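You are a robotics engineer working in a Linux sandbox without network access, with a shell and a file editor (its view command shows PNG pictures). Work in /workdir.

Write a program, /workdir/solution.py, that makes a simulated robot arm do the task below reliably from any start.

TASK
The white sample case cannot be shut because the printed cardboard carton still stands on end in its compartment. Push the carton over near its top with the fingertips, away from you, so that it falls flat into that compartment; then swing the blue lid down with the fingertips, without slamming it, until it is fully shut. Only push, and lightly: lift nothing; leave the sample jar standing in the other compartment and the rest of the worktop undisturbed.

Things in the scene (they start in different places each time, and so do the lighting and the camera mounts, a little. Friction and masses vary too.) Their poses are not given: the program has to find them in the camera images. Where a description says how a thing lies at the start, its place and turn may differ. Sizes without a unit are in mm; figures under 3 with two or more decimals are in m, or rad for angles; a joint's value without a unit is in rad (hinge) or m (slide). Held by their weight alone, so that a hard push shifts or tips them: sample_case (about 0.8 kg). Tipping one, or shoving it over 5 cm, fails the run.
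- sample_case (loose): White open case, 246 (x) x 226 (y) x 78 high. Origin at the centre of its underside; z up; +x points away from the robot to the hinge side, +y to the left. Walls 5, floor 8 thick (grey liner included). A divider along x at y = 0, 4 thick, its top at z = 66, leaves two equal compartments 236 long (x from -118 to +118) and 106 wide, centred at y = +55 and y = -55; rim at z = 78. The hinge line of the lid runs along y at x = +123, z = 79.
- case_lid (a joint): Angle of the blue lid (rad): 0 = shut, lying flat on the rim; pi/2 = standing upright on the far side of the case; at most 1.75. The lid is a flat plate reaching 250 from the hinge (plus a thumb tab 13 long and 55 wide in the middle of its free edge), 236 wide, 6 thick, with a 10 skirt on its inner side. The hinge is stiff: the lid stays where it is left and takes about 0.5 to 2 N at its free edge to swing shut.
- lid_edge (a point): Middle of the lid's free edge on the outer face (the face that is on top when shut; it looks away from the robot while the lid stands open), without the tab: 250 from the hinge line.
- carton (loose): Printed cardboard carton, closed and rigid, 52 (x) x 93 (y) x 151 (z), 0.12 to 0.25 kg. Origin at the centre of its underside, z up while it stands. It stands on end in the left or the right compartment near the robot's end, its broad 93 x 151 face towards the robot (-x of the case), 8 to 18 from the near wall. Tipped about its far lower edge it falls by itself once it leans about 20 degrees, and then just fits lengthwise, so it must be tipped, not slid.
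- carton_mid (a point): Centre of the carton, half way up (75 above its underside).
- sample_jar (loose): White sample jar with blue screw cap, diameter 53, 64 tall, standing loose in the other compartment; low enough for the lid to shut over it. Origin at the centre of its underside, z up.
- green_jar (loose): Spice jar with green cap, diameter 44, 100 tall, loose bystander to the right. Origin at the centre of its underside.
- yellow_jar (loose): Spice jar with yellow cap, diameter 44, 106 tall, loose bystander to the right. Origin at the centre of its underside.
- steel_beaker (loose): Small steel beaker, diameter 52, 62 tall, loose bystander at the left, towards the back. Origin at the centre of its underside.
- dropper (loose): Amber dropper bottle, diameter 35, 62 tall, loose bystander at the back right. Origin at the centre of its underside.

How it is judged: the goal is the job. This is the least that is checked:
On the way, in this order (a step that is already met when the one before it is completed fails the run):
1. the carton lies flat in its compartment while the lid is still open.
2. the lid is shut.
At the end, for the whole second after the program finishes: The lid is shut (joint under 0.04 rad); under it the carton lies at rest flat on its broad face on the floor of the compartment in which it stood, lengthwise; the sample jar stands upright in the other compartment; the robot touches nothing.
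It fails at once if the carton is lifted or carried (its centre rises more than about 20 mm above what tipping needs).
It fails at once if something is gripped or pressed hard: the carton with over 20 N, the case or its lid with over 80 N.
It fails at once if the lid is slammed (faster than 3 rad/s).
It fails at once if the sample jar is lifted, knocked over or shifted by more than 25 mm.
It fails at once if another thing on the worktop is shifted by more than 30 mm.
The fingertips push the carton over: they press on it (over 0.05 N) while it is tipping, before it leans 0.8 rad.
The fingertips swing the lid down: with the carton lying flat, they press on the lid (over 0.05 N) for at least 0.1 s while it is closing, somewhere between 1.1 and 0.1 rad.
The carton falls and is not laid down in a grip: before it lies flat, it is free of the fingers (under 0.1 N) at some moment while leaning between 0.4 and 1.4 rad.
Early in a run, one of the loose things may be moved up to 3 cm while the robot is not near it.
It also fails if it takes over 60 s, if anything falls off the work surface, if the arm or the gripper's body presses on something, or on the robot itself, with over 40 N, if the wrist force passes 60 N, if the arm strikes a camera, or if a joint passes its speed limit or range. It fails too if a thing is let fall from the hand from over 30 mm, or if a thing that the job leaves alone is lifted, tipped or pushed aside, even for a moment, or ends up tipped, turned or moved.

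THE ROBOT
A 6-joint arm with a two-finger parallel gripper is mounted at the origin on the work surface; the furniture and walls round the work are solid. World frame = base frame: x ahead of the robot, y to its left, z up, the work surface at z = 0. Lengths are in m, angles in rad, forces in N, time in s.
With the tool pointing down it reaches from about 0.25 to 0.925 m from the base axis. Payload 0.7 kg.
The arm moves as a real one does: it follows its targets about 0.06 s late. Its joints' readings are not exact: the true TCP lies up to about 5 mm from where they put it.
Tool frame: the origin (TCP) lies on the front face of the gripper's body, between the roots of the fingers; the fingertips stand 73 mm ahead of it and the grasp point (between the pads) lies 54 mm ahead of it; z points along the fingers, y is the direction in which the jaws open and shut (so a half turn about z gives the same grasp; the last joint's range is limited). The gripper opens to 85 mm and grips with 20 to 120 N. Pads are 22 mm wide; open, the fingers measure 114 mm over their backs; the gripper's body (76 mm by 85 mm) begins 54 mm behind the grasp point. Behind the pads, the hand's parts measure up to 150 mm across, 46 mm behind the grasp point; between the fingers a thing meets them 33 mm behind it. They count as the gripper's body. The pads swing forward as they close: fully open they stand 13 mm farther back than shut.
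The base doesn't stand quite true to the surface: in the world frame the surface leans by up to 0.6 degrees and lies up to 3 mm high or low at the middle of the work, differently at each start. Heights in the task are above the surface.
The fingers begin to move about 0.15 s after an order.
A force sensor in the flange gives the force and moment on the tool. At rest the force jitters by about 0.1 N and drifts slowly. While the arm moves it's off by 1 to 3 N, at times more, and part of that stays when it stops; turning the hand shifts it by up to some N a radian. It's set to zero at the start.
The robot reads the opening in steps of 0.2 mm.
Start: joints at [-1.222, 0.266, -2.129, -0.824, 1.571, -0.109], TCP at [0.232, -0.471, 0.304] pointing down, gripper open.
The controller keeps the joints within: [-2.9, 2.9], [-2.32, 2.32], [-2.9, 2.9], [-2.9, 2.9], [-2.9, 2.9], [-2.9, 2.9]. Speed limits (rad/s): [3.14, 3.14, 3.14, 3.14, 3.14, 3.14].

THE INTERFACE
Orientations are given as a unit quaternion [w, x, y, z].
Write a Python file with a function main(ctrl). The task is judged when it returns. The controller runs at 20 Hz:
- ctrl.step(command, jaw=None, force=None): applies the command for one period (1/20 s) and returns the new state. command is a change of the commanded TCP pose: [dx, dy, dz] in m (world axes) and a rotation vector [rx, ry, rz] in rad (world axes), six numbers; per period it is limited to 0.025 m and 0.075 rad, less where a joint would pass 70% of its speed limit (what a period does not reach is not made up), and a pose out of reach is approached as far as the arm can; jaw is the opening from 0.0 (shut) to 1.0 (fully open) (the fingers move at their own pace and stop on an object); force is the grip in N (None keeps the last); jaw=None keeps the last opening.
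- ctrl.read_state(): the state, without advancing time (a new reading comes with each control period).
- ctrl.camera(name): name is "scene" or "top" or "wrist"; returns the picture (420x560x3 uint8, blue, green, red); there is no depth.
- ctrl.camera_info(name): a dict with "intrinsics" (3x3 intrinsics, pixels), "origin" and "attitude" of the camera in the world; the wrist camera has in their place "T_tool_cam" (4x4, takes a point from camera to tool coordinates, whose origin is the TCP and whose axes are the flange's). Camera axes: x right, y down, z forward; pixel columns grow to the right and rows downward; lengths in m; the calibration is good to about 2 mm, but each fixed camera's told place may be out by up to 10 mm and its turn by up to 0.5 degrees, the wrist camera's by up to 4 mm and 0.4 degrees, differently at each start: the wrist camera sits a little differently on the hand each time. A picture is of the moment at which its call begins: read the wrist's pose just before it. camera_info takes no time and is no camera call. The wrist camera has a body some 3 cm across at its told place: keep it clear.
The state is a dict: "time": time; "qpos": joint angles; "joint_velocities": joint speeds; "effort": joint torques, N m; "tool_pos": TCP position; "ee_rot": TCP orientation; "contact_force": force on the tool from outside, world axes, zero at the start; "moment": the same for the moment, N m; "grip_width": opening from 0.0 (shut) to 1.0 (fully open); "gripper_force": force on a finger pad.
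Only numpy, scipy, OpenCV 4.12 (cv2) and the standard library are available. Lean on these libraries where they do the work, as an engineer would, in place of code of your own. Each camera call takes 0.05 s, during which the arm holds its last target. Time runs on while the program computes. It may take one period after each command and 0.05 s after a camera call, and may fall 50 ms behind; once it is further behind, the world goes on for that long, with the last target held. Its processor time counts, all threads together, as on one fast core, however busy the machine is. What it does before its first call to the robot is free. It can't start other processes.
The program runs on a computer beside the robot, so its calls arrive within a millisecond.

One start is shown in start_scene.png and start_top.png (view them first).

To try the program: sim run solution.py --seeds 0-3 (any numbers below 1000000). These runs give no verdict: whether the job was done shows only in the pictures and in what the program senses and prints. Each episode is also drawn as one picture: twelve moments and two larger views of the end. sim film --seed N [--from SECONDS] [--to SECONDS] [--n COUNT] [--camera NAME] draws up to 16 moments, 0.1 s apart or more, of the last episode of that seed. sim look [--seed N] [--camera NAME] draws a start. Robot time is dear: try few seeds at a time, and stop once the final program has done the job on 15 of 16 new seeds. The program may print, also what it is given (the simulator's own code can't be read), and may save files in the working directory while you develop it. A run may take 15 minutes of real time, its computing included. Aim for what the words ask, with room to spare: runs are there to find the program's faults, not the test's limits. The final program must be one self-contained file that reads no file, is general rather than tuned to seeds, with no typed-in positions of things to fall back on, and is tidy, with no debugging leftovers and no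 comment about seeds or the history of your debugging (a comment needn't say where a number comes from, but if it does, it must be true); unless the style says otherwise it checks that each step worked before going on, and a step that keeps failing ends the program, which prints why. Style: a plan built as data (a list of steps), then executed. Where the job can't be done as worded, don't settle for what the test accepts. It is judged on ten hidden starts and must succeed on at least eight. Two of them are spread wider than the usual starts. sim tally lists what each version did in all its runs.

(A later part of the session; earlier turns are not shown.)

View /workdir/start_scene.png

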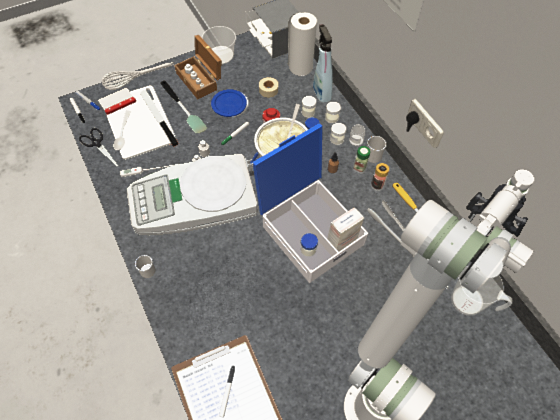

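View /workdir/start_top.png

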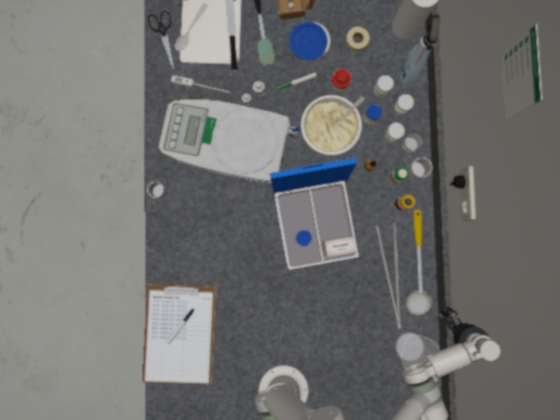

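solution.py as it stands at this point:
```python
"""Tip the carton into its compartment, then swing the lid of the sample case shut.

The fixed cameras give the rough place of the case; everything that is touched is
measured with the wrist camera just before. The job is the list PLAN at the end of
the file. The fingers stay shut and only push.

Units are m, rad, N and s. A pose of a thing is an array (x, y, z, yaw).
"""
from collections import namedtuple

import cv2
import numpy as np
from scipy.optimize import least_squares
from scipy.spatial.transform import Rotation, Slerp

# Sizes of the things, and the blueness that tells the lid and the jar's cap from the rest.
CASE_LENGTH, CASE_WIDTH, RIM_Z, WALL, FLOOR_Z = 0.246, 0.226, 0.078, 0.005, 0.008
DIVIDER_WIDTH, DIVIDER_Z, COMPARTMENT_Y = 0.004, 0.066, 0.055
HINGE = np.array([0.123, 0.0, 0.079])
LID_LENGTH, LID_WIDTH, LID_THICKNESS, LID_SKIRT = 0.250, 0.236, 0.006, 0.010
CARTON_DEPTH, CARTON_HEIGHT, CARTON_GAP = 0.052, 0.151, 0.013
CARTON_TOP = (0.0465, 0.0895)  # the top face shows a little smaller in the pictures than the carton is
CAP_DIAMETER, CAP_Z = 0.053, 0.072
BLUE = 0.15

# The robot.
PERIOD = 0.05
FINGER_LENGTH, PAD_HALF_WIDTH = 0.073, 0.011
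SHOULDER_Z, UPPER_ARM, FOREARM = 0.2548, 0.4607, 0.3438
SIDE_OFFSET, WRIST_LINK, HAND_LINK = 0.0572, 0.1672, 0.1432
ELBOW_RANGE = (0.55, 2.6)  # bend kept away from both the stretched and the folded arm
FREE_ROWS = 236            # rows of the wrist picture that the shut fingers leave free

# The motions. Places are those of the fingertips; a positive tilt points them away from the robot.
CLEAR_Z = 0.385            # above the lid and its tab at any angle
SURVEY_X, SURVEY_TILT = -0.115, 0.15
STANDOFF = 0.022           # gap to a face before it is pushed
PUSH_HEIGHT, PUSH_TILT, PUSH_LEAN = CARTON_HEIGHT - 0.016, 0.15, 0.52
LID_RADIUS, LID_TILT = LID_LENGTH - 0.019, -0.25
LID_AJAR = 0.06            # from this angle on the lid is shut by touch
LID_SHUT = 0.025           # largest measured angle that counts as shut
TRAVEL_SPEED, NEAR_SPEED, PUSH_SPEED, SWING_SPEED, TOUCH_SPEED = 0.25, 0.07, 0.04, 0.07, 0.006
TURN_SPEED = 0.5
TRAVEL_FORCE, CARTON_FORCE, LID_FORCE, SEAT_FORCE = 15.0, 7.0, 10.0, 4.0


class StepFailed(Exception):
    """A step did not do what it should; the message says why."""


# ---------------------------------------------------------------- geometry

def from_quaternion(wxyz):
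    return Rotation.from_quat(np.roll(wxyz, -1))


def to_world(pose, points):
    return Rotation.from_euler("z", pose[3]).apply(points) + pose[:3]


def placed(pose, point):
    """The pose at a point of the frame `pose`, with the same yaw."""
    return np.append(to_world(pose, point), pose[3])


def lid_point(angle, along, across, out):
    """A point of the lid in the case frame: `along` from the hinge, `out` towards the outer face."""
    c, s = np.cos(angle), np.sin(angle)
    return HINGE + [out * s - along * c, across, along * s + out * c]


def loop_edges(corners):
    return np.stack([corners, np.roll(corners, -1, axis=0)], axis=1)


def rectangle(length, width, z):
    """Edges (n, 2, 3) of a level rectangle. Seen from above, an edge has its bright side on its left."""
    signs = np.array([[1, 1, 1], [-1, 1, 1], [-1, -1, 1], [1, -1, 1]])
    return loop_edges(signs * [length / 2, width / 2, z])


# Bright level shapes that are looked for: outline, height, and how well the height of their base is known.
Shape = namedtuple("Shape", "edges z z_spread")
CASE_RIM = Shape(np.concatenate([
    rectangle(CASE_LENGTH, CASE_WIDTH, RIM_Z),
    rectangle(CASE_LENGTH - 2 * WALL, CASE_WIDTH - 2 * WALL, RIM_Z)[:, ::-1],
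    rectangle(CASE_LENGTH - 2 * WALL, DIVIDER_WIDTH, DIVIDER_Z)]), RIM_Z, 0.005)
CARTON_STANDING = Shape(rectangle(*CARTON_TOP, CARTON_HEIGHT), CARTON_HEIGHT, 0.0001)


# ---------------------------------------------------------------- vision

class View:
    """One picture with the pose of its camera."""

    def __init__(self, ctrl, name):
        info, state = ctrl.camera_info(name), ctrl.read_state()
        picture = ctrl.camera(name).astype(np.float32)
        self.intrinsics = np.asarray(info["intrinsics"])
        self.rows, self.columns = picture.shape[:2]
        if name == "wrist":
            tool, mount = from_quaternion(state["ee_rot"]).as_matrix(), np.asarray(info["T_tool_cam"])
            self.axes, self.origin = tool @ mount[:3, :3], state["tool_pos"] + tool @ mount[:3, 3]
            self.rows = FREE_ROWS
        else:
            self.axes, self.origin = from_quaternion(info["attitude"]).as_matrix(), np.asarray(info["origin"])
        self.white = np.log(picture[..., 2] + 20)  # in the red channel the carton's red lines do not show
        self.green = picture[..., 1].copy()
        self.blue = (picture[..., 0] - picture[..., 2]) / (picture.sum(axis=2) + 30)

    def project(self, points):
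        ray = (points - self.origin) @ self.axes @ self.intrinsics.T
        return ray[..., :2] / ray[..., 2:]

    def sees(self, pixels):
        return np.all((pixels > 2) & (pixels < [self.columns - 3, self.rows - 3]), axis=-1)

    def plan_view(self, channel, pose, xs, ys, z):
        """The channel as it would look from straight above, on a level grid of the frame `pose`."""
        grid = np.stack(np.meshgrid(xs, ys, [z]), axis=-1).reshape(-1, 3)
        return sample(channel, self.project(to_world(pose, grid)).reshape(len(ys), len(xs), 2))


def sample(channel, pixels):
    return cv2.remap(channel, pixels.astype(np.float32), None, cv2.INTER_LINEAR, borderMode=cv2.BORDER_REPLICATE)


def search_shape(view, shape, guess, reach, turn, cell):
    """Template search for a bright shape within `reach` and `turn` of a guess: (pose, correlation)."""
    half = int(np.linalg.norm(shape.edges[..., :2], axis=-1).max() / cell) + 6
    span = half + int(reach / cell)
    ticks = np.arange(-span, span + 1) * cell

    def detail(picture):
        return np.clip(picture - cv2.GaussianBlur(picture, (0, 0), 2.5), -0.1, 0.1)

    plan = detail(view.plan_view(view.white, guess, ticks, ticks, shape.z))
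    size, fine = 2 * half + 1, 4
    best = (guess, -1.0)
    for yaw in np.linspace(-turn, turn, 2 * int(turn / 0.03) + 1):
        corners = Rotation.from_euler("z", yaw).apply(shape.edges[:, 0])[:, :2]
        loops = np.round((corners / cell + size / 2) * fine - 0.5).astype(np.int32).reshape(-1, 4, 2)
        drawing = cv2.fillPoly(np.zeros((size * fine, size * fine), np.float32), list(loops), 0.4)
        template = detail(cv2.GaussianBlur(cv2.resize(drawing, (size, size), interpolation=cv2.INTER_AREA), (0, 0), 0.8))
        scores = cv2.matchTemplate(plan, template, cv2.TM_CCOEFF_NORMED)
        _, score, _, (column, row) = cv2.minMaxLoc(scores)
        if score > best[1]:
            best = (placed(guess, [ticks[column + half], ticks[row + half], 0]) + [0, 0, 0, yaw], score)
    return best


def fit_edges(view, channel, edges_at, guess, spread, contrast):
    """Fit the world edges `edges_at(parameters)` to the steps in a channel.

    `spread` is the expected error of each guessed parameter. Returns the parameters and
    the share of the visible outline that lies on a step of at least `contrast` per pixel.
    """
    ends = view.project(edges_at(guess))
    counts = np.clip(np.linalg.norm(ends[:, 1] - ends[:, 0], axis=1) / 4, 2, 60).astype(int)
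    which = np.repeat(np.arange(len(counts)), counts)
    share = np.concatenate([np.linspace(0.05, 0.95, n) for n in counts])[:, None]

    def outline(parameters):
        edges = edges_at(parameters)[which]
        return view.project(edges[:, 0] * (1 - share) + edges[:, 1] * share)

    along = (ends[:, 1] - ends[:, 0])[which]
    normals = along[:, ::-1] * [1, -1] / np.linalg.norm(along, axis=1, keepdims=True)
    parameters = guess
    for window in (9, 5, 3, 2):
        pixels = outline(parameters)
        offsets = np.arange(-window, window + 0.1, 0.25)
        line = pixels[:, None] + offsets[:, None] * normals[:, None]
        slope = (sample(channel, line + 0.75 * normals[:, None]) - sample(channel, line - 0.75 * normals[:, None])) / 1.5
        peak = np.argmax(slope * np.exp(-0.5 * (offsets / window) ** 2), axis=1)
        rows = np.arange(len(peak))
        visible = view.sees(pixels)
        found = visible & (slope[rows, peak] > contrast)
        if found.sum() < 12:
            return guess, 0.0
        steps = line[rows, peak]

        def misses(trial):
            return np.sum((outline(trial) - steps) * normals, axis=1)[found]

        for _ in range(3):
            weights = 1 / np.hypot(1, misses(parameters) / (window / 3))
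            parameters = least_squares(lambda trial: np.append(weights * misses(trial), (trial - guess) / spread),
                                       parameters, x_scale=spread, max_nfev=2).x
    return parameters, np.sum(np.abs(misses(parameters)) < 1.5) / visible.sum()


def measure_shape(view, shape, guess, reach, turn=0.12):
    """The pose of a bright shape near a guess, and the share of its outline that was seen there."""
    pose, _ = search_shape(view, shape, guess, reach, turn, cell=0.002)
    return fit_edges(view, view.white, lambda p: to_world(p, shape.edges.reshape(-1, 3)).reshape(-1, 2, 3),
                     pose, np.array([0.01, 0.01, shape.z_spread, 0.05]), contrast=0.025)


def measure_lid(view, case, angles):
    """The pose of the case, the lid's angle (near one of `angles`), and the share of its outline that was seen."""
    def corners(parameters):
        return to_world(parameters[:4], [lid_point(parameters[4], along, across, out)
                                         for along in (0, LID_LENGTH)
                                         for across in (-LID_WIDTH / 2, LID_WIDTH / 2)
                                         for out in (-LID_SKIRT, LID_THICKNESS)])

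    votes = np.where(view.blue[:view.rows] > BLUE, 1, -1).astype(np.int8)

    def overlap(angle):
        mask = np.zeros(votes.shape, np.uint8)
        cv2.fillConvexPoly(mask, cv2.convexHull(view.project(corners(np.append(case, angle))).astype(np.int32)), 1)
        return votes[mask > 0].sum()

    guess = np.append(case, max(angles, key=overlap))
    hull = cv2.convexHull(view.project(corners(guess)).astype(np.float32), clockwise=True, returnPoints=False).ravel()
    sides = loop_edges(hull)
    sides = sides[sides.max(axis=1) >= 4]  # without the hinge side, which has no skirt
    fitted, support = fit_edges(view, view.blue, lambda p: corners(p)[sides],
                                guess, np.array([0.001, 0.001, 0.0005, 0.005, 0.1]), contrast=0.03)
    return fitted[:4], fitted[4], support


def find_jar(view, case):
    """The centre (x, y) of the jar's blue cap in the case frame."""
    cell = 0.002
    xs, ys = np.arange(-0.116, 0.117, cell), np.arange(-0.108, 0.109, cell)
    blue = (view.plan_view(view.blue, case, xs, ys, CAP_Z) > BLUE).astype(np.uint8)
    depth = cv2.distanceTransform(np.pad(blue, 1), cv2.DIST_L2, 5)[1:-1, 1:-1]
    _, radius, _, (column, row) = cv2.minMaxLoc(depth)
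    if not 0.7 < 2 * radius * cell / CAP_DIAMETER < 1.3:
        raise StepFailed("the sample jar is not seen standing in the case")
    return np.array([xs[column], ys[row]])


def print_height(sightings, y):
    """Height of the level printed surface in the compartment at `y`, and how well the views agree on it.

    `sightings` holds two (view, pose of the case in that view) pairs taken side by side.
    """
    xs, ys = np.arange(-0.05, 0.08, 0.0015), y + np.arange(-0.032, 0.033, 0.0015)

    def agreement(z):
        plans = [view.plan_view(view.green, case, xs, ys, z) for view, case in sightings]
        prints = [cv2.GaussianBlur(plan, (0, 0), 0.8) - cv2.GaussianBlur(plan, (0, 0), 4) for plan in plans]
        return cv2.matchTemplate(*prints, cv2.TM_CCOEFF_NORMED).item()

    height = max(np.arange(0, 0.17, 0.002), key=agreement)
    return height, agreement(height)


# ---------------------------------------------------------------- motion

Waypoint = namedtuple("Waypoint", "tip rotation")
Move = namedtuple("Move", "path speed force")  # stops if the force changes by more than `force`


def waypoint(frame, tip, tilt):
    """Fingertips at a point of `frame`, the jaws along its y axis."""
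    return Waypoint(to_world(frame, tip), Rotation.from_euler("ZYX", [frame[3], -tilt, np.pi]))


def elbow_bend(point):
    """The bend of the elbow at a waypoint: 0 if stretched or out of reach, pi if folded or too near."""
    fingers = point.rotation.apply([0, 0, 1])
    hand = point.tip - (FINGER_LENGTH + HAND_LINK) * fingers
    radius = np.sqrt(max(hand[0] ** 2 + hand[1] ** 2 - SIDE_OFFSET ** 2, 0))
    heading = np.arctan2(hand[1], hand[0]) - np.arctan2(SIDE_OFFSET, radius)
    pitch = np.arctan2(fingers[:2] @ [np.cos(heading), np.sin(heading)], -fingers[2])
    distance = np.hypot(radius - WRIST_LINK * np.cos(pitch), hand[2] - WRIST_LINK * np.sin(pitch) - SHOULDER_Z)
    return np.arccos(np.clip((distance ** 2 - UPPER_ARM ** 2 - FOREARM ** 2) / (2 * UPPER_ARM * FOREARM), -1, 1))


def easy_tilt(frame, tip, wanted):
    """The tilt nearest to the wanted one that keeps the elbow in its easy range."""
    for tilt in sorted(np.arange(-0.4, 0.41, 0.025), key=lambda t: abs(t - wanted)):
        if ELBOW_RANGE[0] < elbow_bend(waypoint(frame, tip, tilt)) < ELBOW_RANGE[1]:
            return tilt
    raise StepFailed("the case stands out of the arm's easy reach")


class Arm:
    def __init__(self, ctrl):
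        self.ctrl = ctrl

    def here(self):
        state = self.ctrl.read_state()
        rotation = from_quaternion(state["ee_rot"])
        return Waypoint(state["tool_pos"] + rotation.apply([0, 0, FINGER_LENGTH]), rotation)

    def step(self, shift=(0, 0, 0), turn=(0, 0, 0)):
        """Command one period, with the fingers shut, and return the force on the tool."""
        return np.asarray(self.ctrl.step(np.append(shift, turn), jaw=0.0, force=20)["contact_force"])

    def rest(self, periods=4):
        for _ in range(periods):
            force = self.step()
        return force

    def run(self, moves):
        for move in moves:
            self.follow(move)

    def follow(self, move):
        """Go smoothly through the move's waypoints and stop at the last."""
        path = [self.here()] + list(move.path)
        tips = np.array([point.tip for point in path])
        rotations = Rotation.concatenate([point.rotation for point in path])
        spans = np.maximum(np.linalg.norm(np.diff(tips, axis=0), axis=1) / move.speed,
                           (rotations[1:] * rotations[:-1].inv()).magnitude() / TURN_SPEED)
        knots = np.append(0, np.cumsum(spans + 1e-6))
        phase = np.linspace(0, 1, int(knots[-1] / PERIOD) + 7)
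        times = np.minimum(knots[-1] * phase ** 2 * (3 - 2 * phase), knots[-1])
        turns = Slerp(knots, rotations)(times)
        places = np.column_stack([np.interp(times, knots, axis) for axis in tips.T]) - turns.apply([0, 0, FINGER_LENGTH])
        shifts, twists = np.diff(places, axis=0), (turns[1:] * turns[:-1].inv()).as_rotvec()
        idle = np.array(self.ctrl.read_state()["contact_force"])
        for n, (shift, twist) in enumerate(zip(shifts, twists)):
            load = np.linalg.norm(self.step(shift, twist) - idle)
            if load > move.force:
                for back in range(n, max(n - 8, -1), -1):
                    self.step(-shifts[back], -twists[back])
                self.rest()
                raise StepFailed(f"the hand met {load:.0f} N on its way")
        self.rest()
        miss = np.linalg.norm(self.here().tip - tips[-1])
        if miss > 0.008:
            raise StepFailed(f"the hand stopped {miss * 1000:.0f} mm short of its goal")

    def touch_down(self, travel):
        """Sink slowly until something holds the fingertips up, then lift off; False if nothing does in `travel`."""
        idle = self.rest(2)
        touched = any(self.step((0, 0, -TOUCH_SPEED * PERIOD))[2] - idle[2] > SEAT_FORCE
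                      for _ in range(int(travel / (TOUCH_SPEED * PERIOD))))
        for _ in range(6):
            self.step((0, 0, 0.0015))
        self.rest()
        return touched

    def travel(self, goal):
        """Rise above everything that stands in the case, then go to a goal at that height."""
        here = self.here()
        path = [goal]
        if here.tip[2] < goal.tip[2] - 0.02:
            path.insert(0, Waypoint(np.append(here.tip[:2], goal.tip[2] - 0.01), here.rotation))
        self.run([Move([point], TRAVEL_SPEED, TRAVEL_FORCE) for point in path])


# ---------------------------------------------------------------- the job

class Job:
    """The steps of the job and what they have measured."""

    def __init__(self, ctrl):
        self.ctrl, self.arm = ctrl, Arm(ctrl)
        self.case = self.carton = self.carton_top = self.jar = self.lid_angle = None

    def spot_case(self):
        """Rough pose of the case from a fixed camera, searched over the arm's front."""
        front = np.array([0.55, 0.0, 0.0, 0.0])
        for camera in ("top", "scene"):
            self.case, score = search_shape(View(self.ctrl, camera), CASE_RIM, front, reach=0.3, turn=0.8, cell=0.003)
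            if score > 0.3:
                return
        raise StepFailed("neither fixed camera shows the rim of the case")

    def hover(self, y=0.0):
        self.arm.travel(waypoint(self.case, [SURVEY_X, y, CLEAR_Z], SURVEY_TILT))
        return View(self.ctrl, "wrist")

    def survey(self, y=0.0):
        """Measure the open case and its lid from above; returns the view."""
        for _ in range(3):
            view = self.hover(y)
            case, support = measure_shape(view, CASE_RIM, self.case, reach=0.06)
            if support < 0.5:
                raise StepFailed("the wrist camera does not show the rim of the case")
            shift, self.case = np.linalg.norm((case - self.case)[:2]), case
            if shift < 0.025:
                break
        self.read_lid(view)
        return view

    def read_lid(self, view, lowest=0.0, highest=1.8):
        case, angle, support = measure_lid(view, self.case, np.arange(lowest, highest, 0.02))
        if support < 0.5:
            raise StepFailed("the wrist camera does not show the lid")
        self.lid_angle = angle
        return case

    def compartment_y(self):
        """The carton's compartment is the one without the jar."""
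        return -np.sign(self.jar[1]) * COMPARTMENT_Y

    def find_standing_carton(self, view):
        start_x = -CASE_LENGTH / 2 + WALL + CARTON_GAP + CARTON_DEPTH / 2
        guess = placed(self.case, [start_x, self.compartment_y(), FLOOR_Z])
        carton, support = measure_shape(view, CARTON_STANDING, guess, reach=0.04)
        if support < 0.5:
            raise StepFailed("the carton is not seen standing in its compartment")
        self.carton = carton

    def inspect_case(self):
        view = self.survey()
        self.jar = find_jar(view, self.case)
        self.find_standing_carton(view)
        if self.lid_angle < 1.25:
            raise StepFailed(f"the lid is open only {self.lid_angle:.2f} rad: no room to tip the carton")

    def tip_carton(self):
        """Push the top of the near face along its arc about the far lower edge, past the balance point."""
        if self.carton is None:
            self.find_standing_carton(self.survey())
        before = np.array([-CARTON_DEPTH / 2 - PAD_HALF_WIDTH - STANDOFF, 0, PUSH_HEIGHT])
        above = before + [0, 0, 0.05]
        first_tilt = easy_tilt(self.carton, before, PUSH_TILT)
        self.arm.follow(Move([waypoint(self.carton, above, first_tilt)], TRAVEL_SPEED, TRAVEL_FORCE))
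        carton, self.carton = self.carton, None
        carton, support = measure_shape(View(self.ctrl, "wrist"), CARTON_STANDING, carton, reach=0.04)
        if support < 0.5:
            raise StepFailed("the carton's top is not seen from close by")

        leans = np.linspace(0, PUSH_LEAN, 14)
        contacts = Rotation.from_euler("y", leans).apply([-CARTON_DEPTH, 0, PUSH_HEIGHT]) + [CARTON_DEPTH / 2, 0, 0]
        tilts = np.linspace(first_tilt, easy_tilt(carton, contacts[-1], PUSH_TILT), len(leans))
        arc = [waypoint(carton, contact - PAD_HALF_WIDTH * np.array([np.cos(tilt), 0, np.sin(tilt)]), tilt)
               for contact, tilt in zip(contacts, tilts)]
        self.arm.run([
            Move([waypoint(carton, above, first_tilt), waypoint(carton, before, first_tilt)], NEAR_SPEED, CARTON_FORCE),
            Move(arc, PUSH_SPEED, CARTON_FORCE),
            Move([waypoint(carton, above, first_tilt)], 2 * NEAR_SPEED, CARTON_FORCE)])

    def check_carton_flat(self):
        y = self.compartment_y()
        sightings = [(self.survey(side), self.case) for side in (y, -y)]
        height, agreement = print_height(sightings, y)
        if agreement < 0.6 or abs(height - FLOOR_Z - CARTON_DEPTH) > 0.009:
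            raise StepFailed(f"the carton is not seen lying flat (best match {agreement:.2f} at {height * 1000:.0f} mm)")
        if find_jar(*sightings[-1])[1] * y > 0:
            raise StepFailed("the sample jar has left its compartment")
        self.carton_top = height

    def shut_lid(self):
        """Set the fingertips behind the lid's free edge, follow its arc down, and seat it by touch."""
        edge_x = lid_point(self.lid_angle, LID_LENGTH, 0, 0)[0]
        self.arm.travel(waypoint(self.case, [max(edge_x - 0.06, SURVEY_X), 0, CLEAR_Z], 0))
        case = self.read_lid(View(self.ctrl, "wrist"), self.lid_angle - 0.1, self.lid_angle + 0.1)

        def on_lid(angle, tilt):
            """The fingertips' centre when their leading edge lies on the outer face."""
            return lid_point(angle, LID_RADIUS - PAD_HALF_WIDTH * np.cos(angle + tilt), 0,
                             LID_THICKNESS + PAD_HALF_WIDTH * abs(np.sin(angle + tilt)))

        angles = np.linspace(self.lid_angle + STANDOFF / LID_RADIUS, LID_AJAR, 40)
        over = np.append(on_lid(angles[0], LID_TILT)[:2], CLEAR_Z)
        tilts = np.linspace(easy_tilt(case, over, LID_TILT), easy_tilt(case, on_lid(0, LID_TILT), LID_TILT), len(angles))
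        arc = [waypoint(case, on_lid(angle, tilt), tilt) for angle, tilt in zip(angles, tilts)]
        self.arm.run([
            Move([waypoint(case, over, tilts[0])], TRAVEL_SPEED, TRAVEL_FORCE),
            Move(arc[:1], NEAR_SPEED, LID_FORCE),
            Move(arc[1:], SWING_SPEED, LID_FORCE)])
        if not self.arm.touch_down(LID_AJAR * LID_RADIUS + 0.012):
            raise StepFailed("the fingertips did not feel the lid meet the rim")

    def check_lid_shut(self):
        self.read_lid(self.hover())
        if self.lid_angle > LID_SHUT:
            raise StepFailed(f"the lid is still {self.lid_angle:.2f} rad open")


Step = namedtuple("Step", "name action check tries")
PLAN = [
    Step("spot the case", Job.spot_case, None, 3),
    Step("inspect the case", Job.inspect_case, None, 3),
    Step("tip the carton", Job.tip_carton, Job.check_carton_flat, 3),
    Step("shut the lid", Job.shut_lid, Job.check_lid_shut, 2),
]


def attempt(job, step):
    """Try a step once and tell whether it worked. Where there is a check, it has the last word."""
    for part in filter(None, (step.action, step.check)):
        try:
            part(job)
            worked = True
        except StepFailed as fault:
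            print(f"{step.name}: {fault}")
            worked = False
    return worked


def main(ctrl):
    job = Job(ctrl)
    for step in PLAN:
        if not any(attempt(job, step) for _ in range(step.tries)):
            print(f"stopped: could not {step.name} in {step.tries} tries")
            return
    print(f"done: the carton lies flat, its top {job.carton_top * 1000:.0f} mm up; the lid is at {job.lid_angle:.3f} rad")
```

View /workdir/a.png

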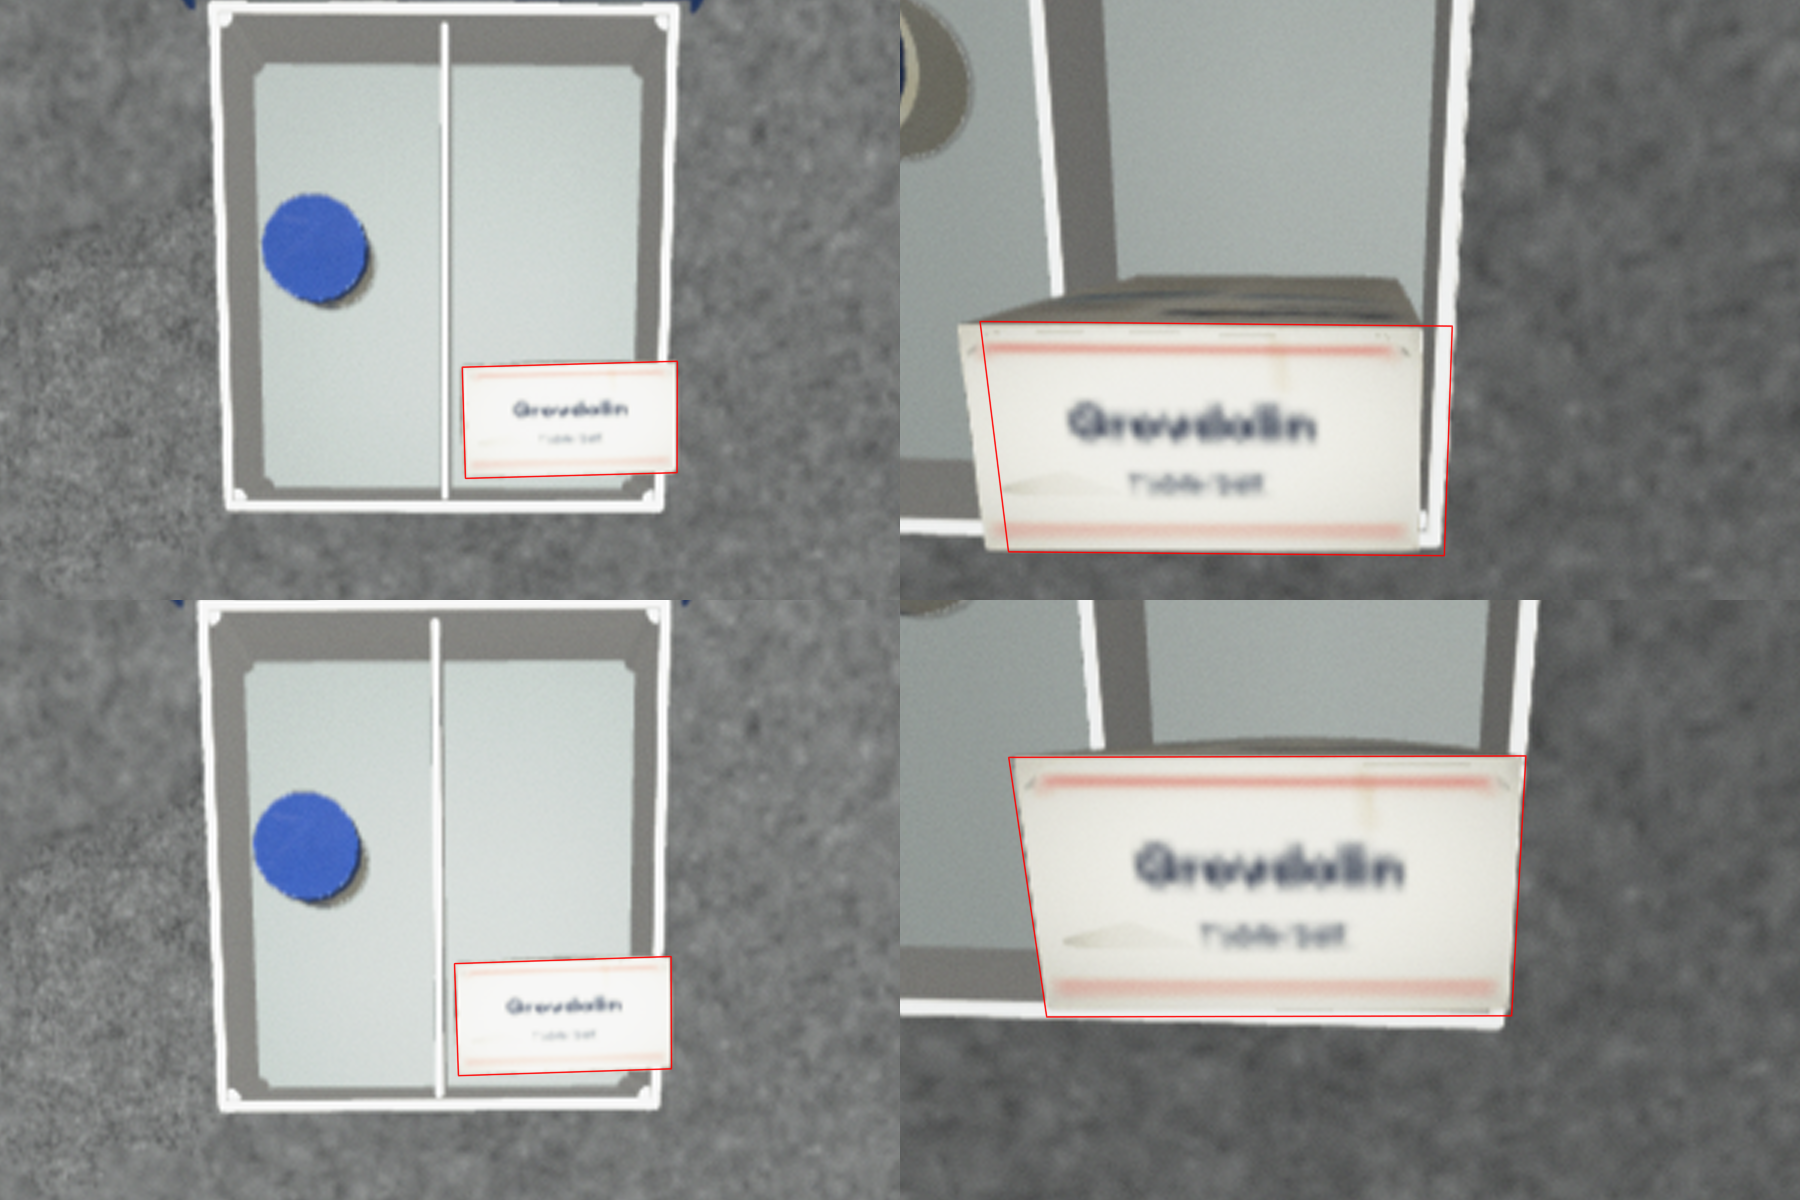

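```bash
cd /workdir; sed -i 's/if agreement < 0.6 or abs(height - FLOOR_Z - CARTON_DEPTH) > 0.009:/if agreement < 0.85 or abs(height - FLOOR_Z - CARTON_DEPTH) > 0.007:/' solution.py; grep -n "agreement <" solution.py; python3 -m pyflakes solution.py 2>/dev/null; sim run solution.py --seeds 100-107
```

```text
437:        if agreement < 0.85 or abs(height - FLOOR_Z - CARTON_DEPTH) > 0.007:
seed 100: ran (29.57 s, 0.17 s of it while the program computed)
  peaks (forces smoothed over 0.04 s; joint_speed as a share of its limit): {'wrist_N': 8.05, 'joint_speed': 0.37}
  printed:
    done: the carton lies flat, its top 60 mm up; the lid is at 0.005 rad
seed 101: ran (30.09 s, 0.19 s of it while the program computed)
  peaks (forces smoothed over 0.04 s; joint_speed as a share of its limit): {'wrist_N': 10.54, 'joint_speed': 0.37}
  printed:
    done: the carton lies flat, its top 60 mm up; the lid is at -0.004 rad
seed 102: ran (29.91 s, 0.16 s of it while the program computed)
  peaks (forces smoothed over 0.04 s; joint_speed as a share of its limit): {'wrist_N': 8.87, 'joint_speed': 0.36}
  printed:
    done: the carton lies flat, its top 60 mm up; the lid is at -0.003 rad
seed 103: ran (31.11 s, 0.16 s of it while the program computed)
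  peaks (forces smoothed over 0.04 s; joint_speed as a share of its limit): {'wrist_N': 9.06, 'joint_speed': 0.36}
  printed:
    done: the carton lies flat, its top 60 mm up; the lid is at 0.016 rad
seed 104: ran (30.48 s, 0.13 s of it while the program computed)
  peaks (forces smoothed over 0.04 s; joint_speed as a share of its limit): {'wrist_N': 8.88, 'joint_speed': 0.36}
  printed:
    done: the carton lies flat, its top 60 mm up; the lid is at 0.000 rad
seed 105: ran (30.4 s, 0.2 s of it while the program computed)
  peaks (forces smoothed over 0.04 s; joint_speed as a share of its limit): {'wrist_N': 9.47, 'joint_speed': 0.38}
  printed:
    done: the carton lies flat, its top 62 mm up; the lid is at 0.007 rad
seed 106: ran (30.23 s, 0.18 s of it while the program computed)
  peaks (forces smoothed over 0.04 s; joint_speed as a share of its limit): {'wrist_N': 8.8, 'joint_speed': 0.36}
  printed:
    done: the carton lies flat, its top 60 mm up; the lid is at -0.007 rad
seed 107: ran (29.67 s, 0.22 s of it while the program computed)
  peaks (forces smoothed over 0.04 s; joint_speed as a share of its limit): {'wrist_N': 9.75, 'joint_speed': 0.37}
  printed:
    done: the carton lies flat, its top 60 mm up; the lid is at 0.001 rad
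seed 100 drawn, picture: /workdir/pics/film_18_100.png
seed 101 drawn, picture: /workdir/pics/film_18_101.png
seed 102 drawn, picture: /workdir/pics/film_18_102.png
seed 103 drawn, picture: /workdir/pics/film_18_103.png
seed 104 drawn, picture: /workdir/pics/film_18_104.png
seed 105 drawn, picture: /workdir/pics/film_18_105.png
seed 106 drawn, picture: /workdir/pics/film_18_106.png
seed 107 drawn, picture: /workdir/pics/film_18_107.png
8 run
```

```bash
cd /workdir; sim run solution.py --seeds 108-115 | grep -v drawn; cat > mont.py <<'E'
import cv2,glob,numpy as np
for k,rg in enumerate((range(100,108),range(108,116))):
    T=[]
    for s in rg:
        im=cv2.imread(glob.glob('pics/film_*_%d.png'%s)[0])
        a=np.vstack([im[0:225,0:300],im[225:450,600:900]])
        T.append(np.hstack([a,im[675:1125,150:450],im[675:1125,740:1100]]))
    cv2.imwrite('m%d.png'%k,np.vstack([np.hstack(T[i:i+2]) for i in range(0,8,2)]))
E
python3 mont.py; sim tally
```

View /workdir/m0.png

View /workdir/m1.png

```text
seed 108: ran (30.15 s, 0.15 s of it while the program computed)
  peaks (forces smoothed over 0.04 s; joint_speed as a share of its limit): {'wrist_N': 9.41, 'joint_speed': 0.36}
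  printed:
    done: the carton lies flat, its top 60 mm up; the lid is at -0.004 rad
seed 109: ran (30.27 s, 0.22 s of it while the program computed)
  peaks (forces smoothed over 0.04 s; joint_speed as a share of its limit): {'wrist_N': 6.46, 'joint_speed': 0.36}
  printed:
    done: the carton lies flat, its top 60 mm up; the lid is at 0.002 rad
seed 110: ran (31.07 s, 0.17 s of it while the program computed)
  peaks (forces smoothed over 0.04 s; joint_speed as a share of its limit): {'wrist_N': 10.51, 'joint_speed': 0.37}
  printed:
    done: the carton lies flat, its top 60 mm up; the lid is at -0.010 rad
seed 111: ran (30.47 s, 0.23 s of it while the program computed)
  peaks (forces smoothed over 0.04 s; joint_speed as a share of its limit): {'wrist_N': 8.03, 'joint_speed': 0.35}
  printed:
    done: the carton lies flat, its top 60 mm up; the lid is at -0.006 rad
seed 112: ran (31.05 s, 0.15 s of it while the program computed)
  peaks (forces smoothed over 0.04 s; joint_speed as a share of its limit): {'wrist_N': 8.75, 'joint_speed': 0.35}
  printed:
    done: the carton lies flat, its top 60 mm up; the lid is at -0.000 rad
seed 113: ran (29.85 s, 0.2 s of it while the program computed)
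  peaks (forces smoothed over 0.04 s; joint_speed as a share of its limit): {'wrist_N': 6.94, 'joint_speed': 0.36}
  printed:
    done: the carton lies flat, its top 60 mm up; the lid is at 0.005 rad
seed 114: ran (30.75 s, 0.2 s of it while the program computed)
  peaks (forces smoothed over 0.04 s; joint_speed as a share of its limit): {'wrist_N': 8.76, 'joint_speed': 0.36}
  printed:
    done: the carton lies flat, its top 60 mm up; the lid is at 0.001 rad
seed 115: ran (29.57 s, 0.12 s of it while the program computed)
  peaks (forces smoothed over 0.04 s; joint_speed as a share of its limit): {'wrist_N': 7.28, 'joint_speed': 0.36}
  printed:
    done: the carton lies flat, its top 60 mm up; the lid is at 0.001 rad
8 run
version 1, dump.py: 1 runs, on seeds 0; peak wrist force 0 N, highest fall 0 mm, largest shift of a thing to be left alone 0 mm
version 2, ex.py: 3 runs, on seeds 1-2,5; peak wrist force 1 N, highest fall 0 mm, largest shift of a thing to be left alone 0 mm
version 3, dbg.py: 1 runs, on seeds 5; peak wrist force 11 N, highest fall 0 mm, largest shift of a thing to be left alone 2 mm
version 4, dbg.py: 4 runs, on seeds 1-2,4,6; peak wrist force 10 N, highest fall 0 mm, largest shift of a thing to be left alone 3 mm
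version 5, inj.py: 1 runs, on seeds 7; peak wrist force 10 N, highest fall 0 mm, largest shift of a thing to be left alone 2 mm
version 6, solution.py as it stands: 16 runs, on seeds 100-115; peak wrist force 10 N, highest fall 0 mm, largest shift of a thing to be left alone 10 mm
```

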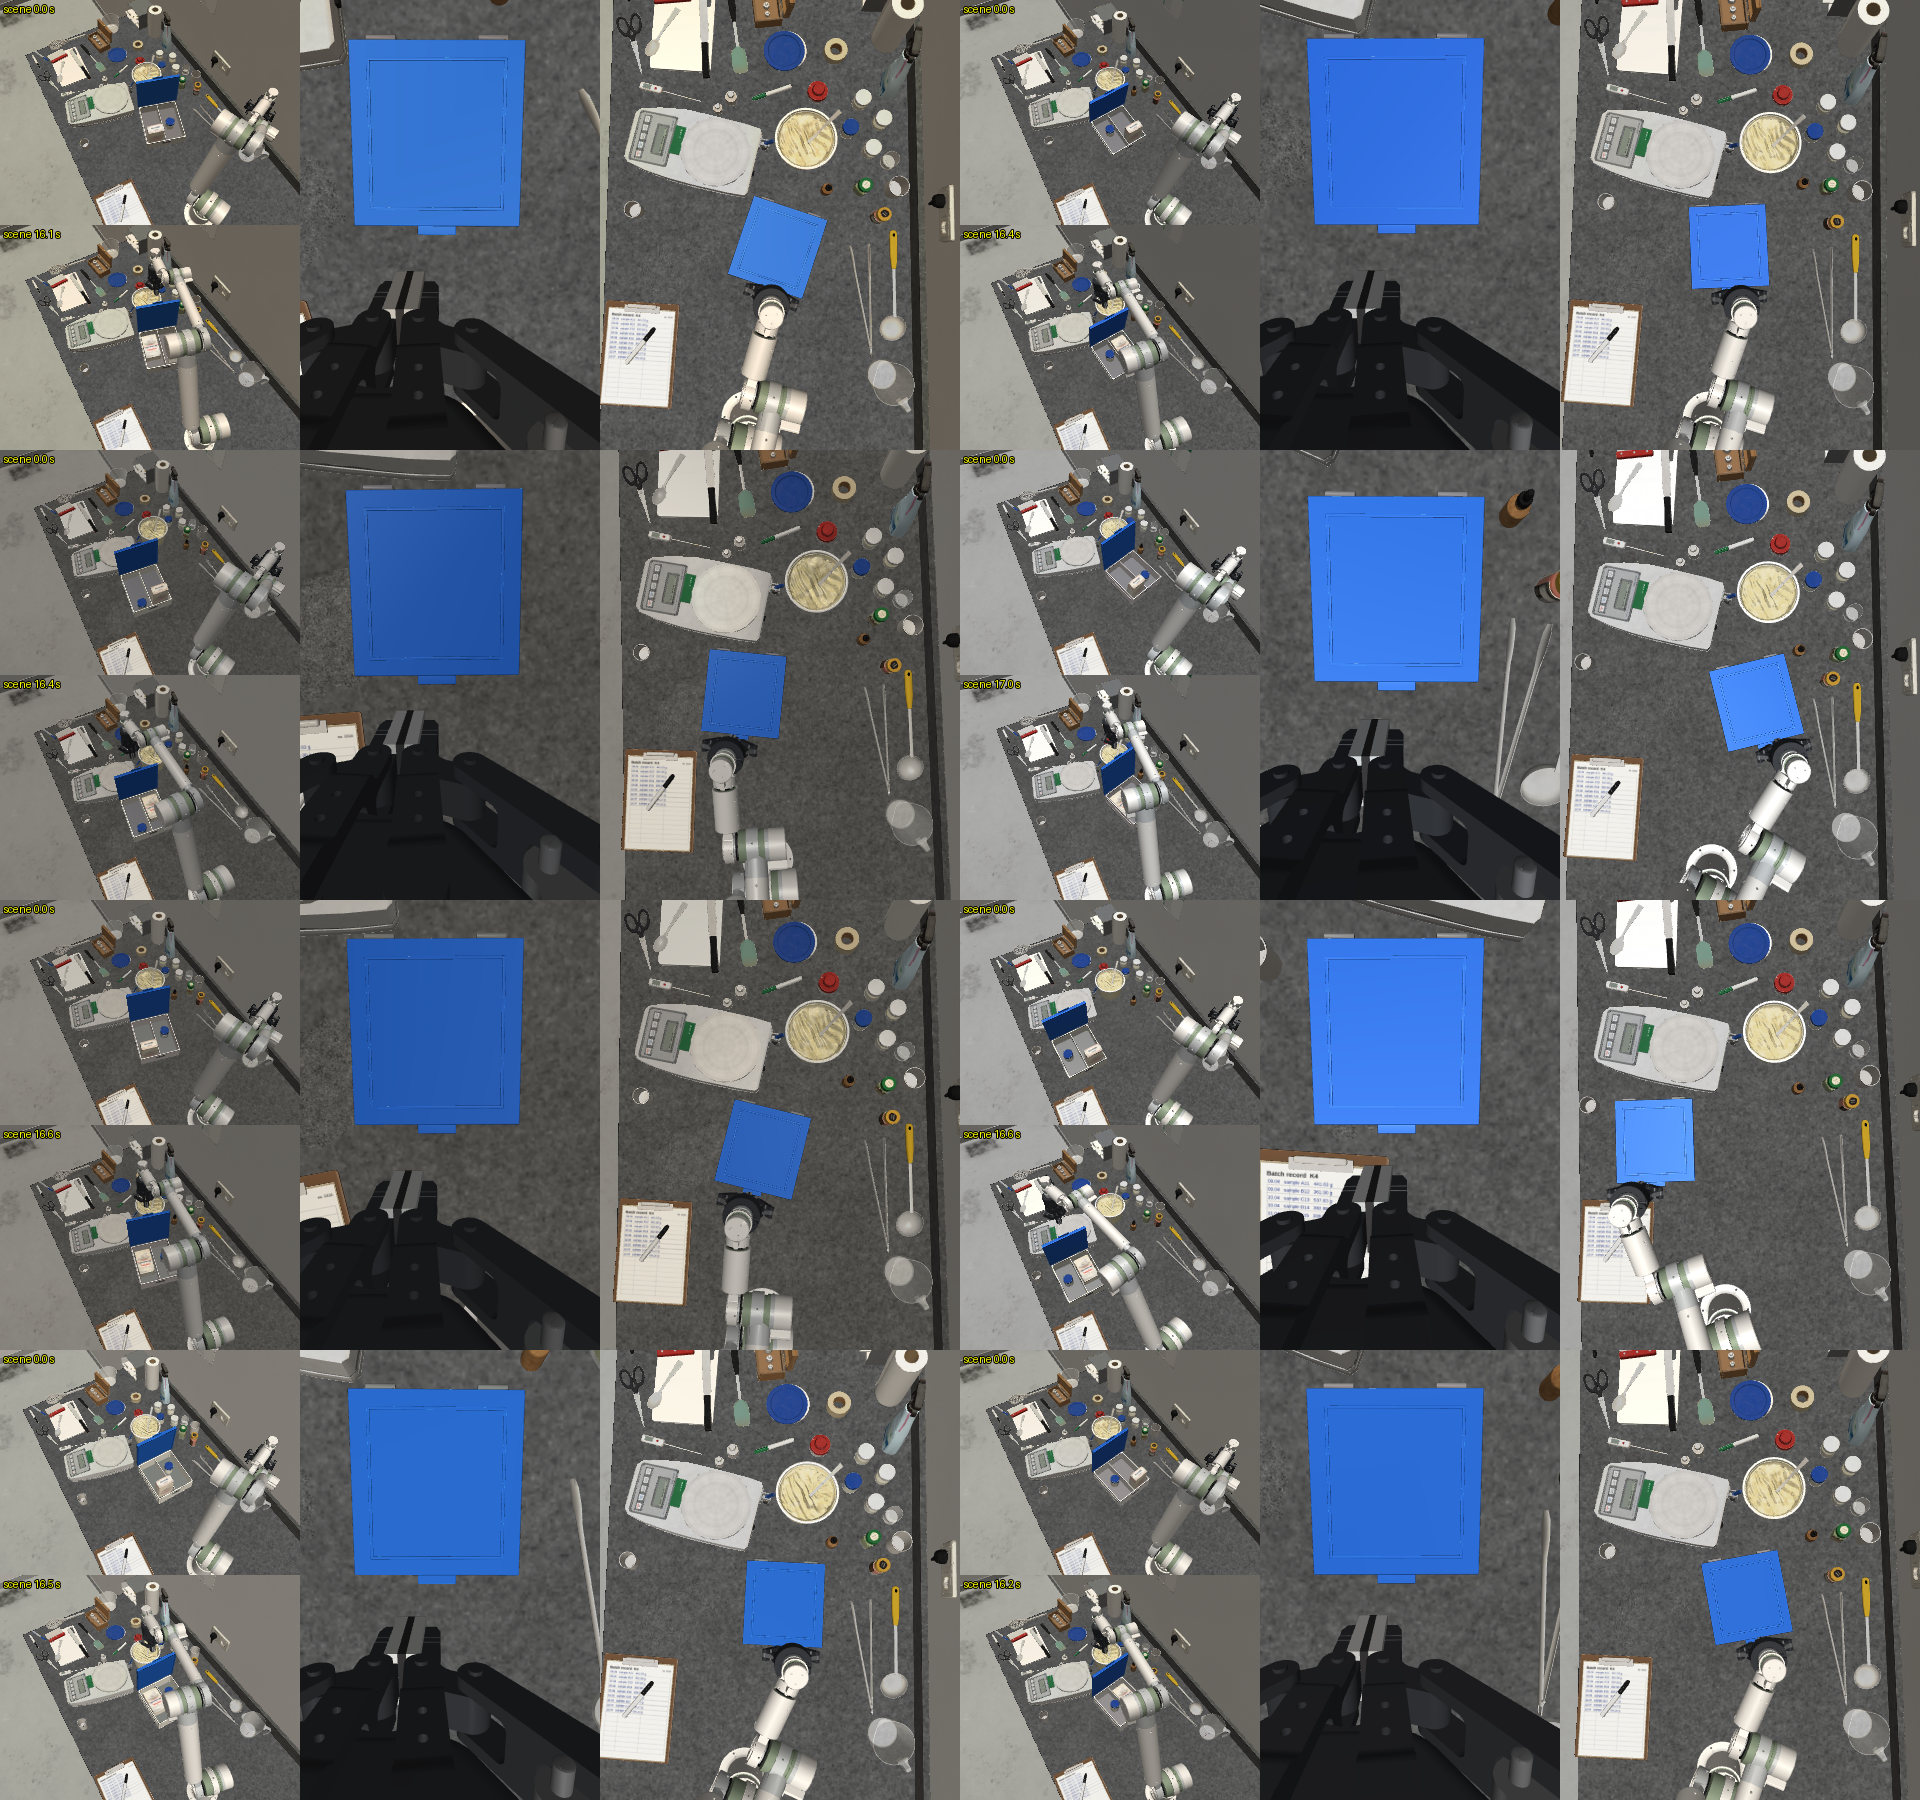

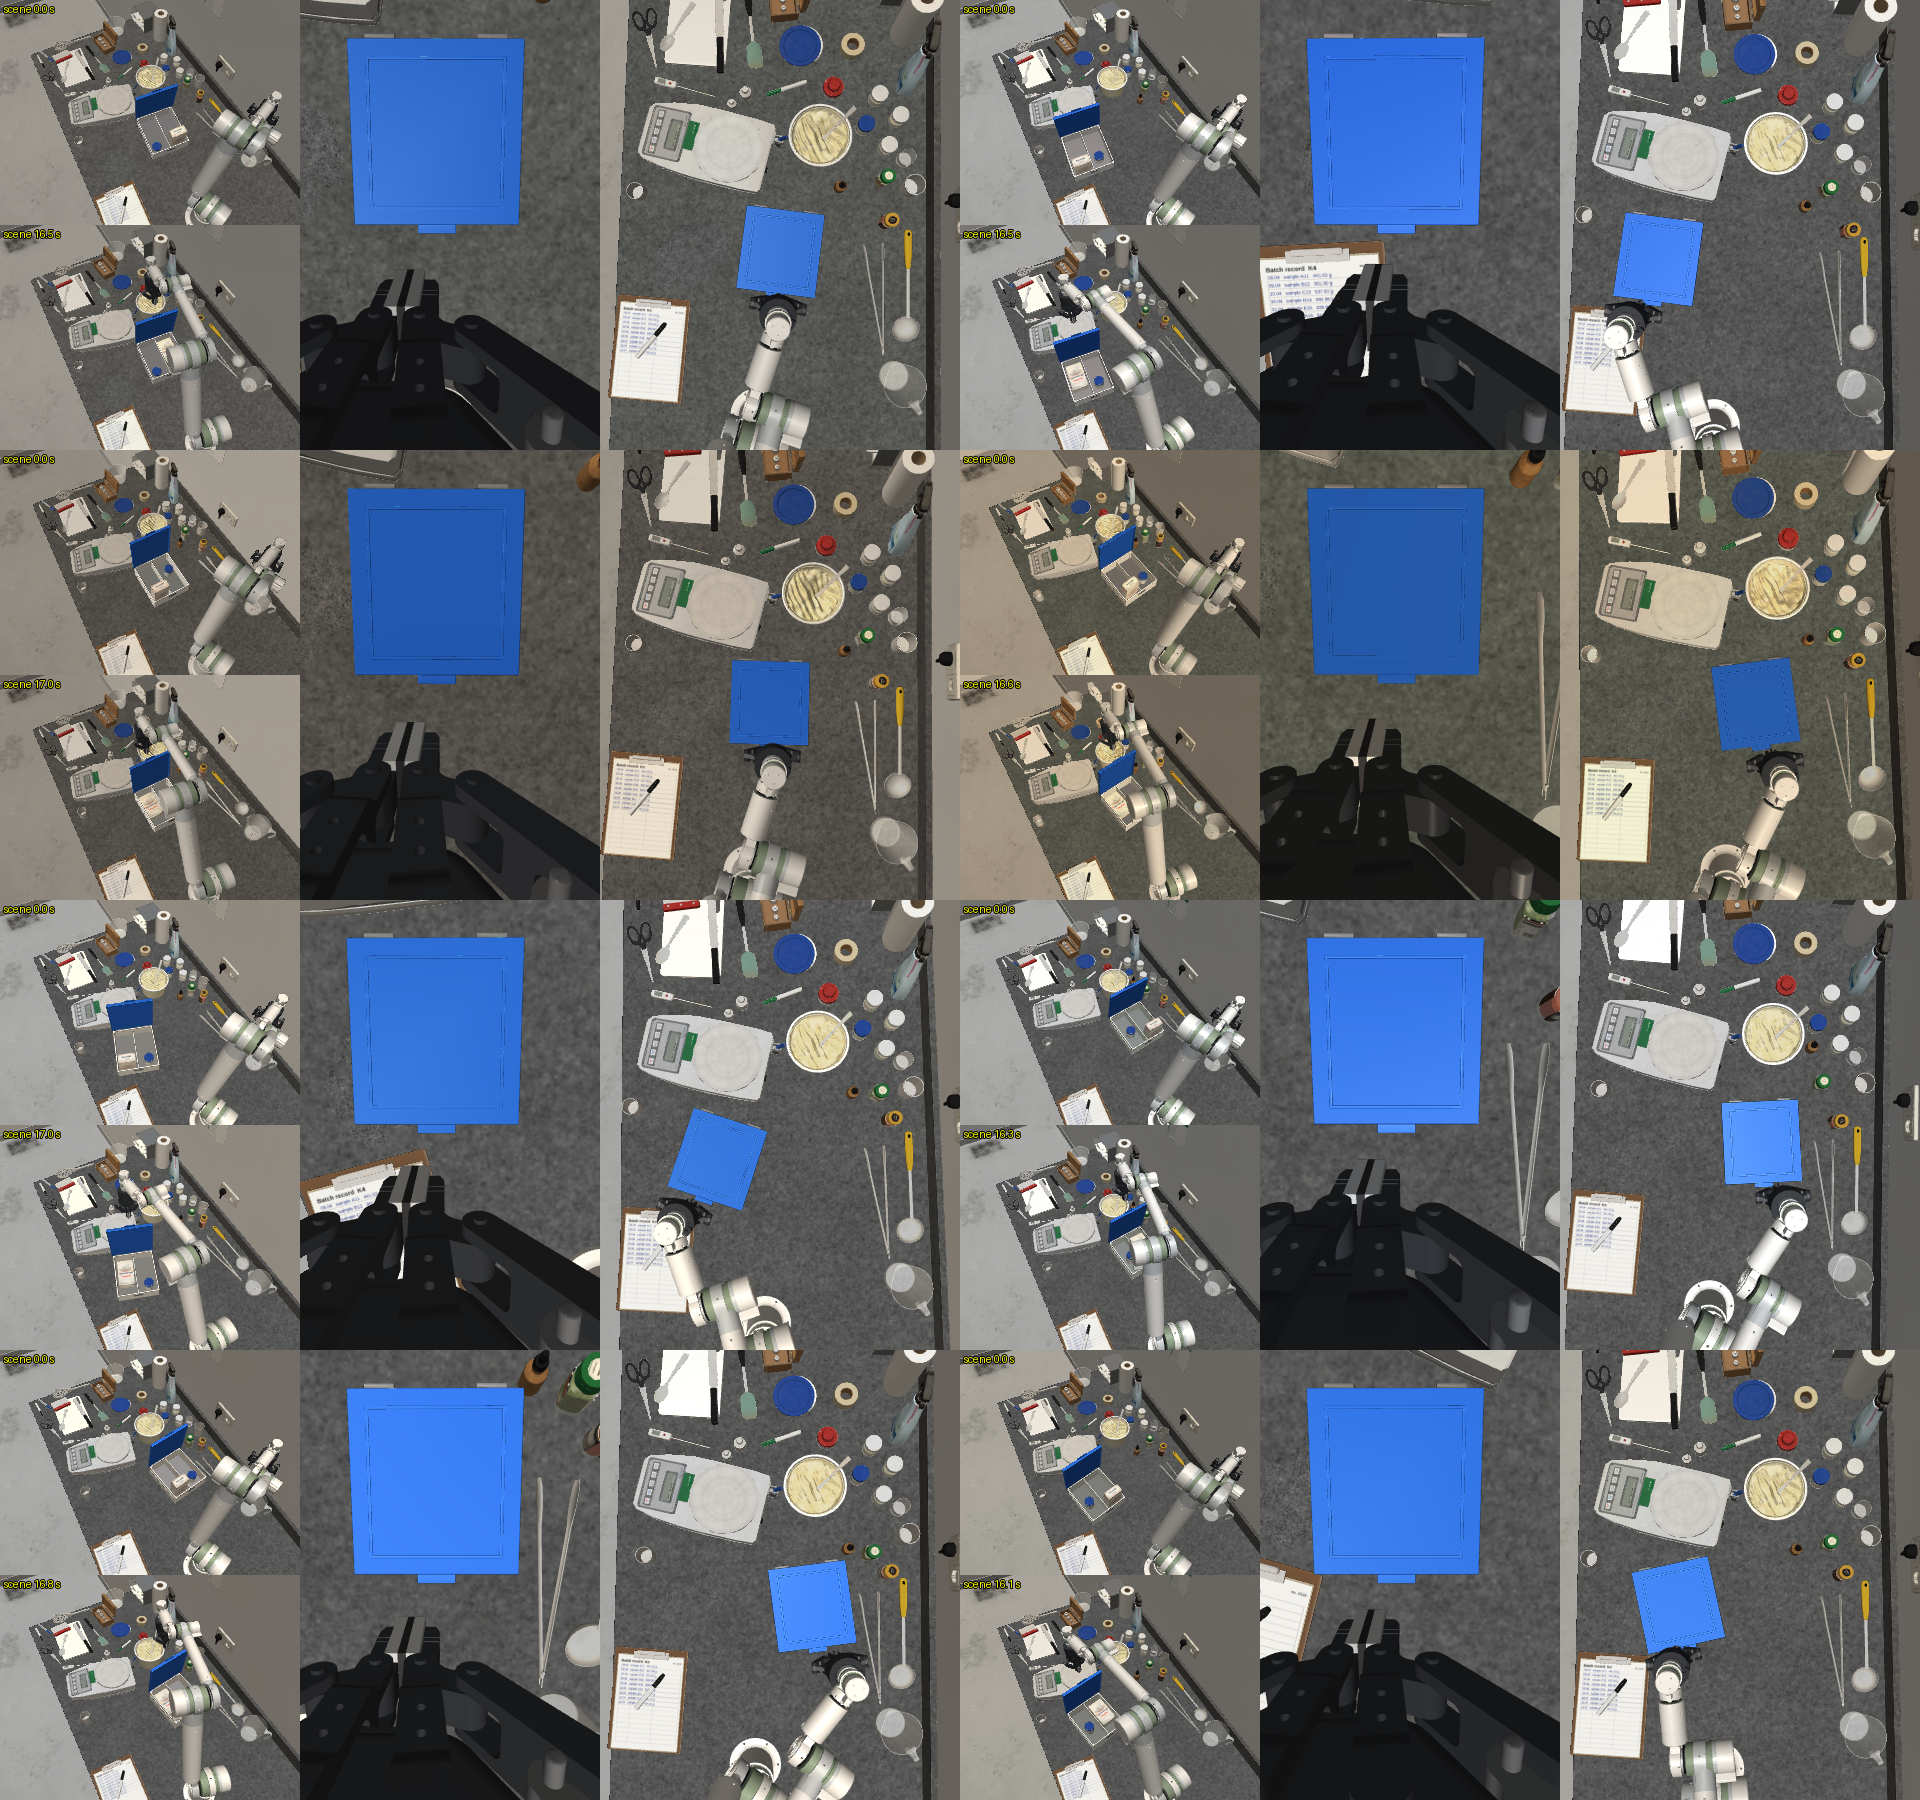

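```bash
cd /workdir; sim film --seed 100 --from 0 --to 13 --n 2 --camera top; python3 -c "
import cv2,glob,os
f=max(glob.glob('pics/part*'),key=os.path.getmtime);print(f,cv2.imread(f).shape)"; sim tally --help
```

```text
picture: /workdir/pics/part_2_100.png
pics/part_2_100.png (450, 1200, 3)
usage: sim tally [-h] [program]

positional arguments:
  program

options:
  -h, --help  show this help message and exit
```

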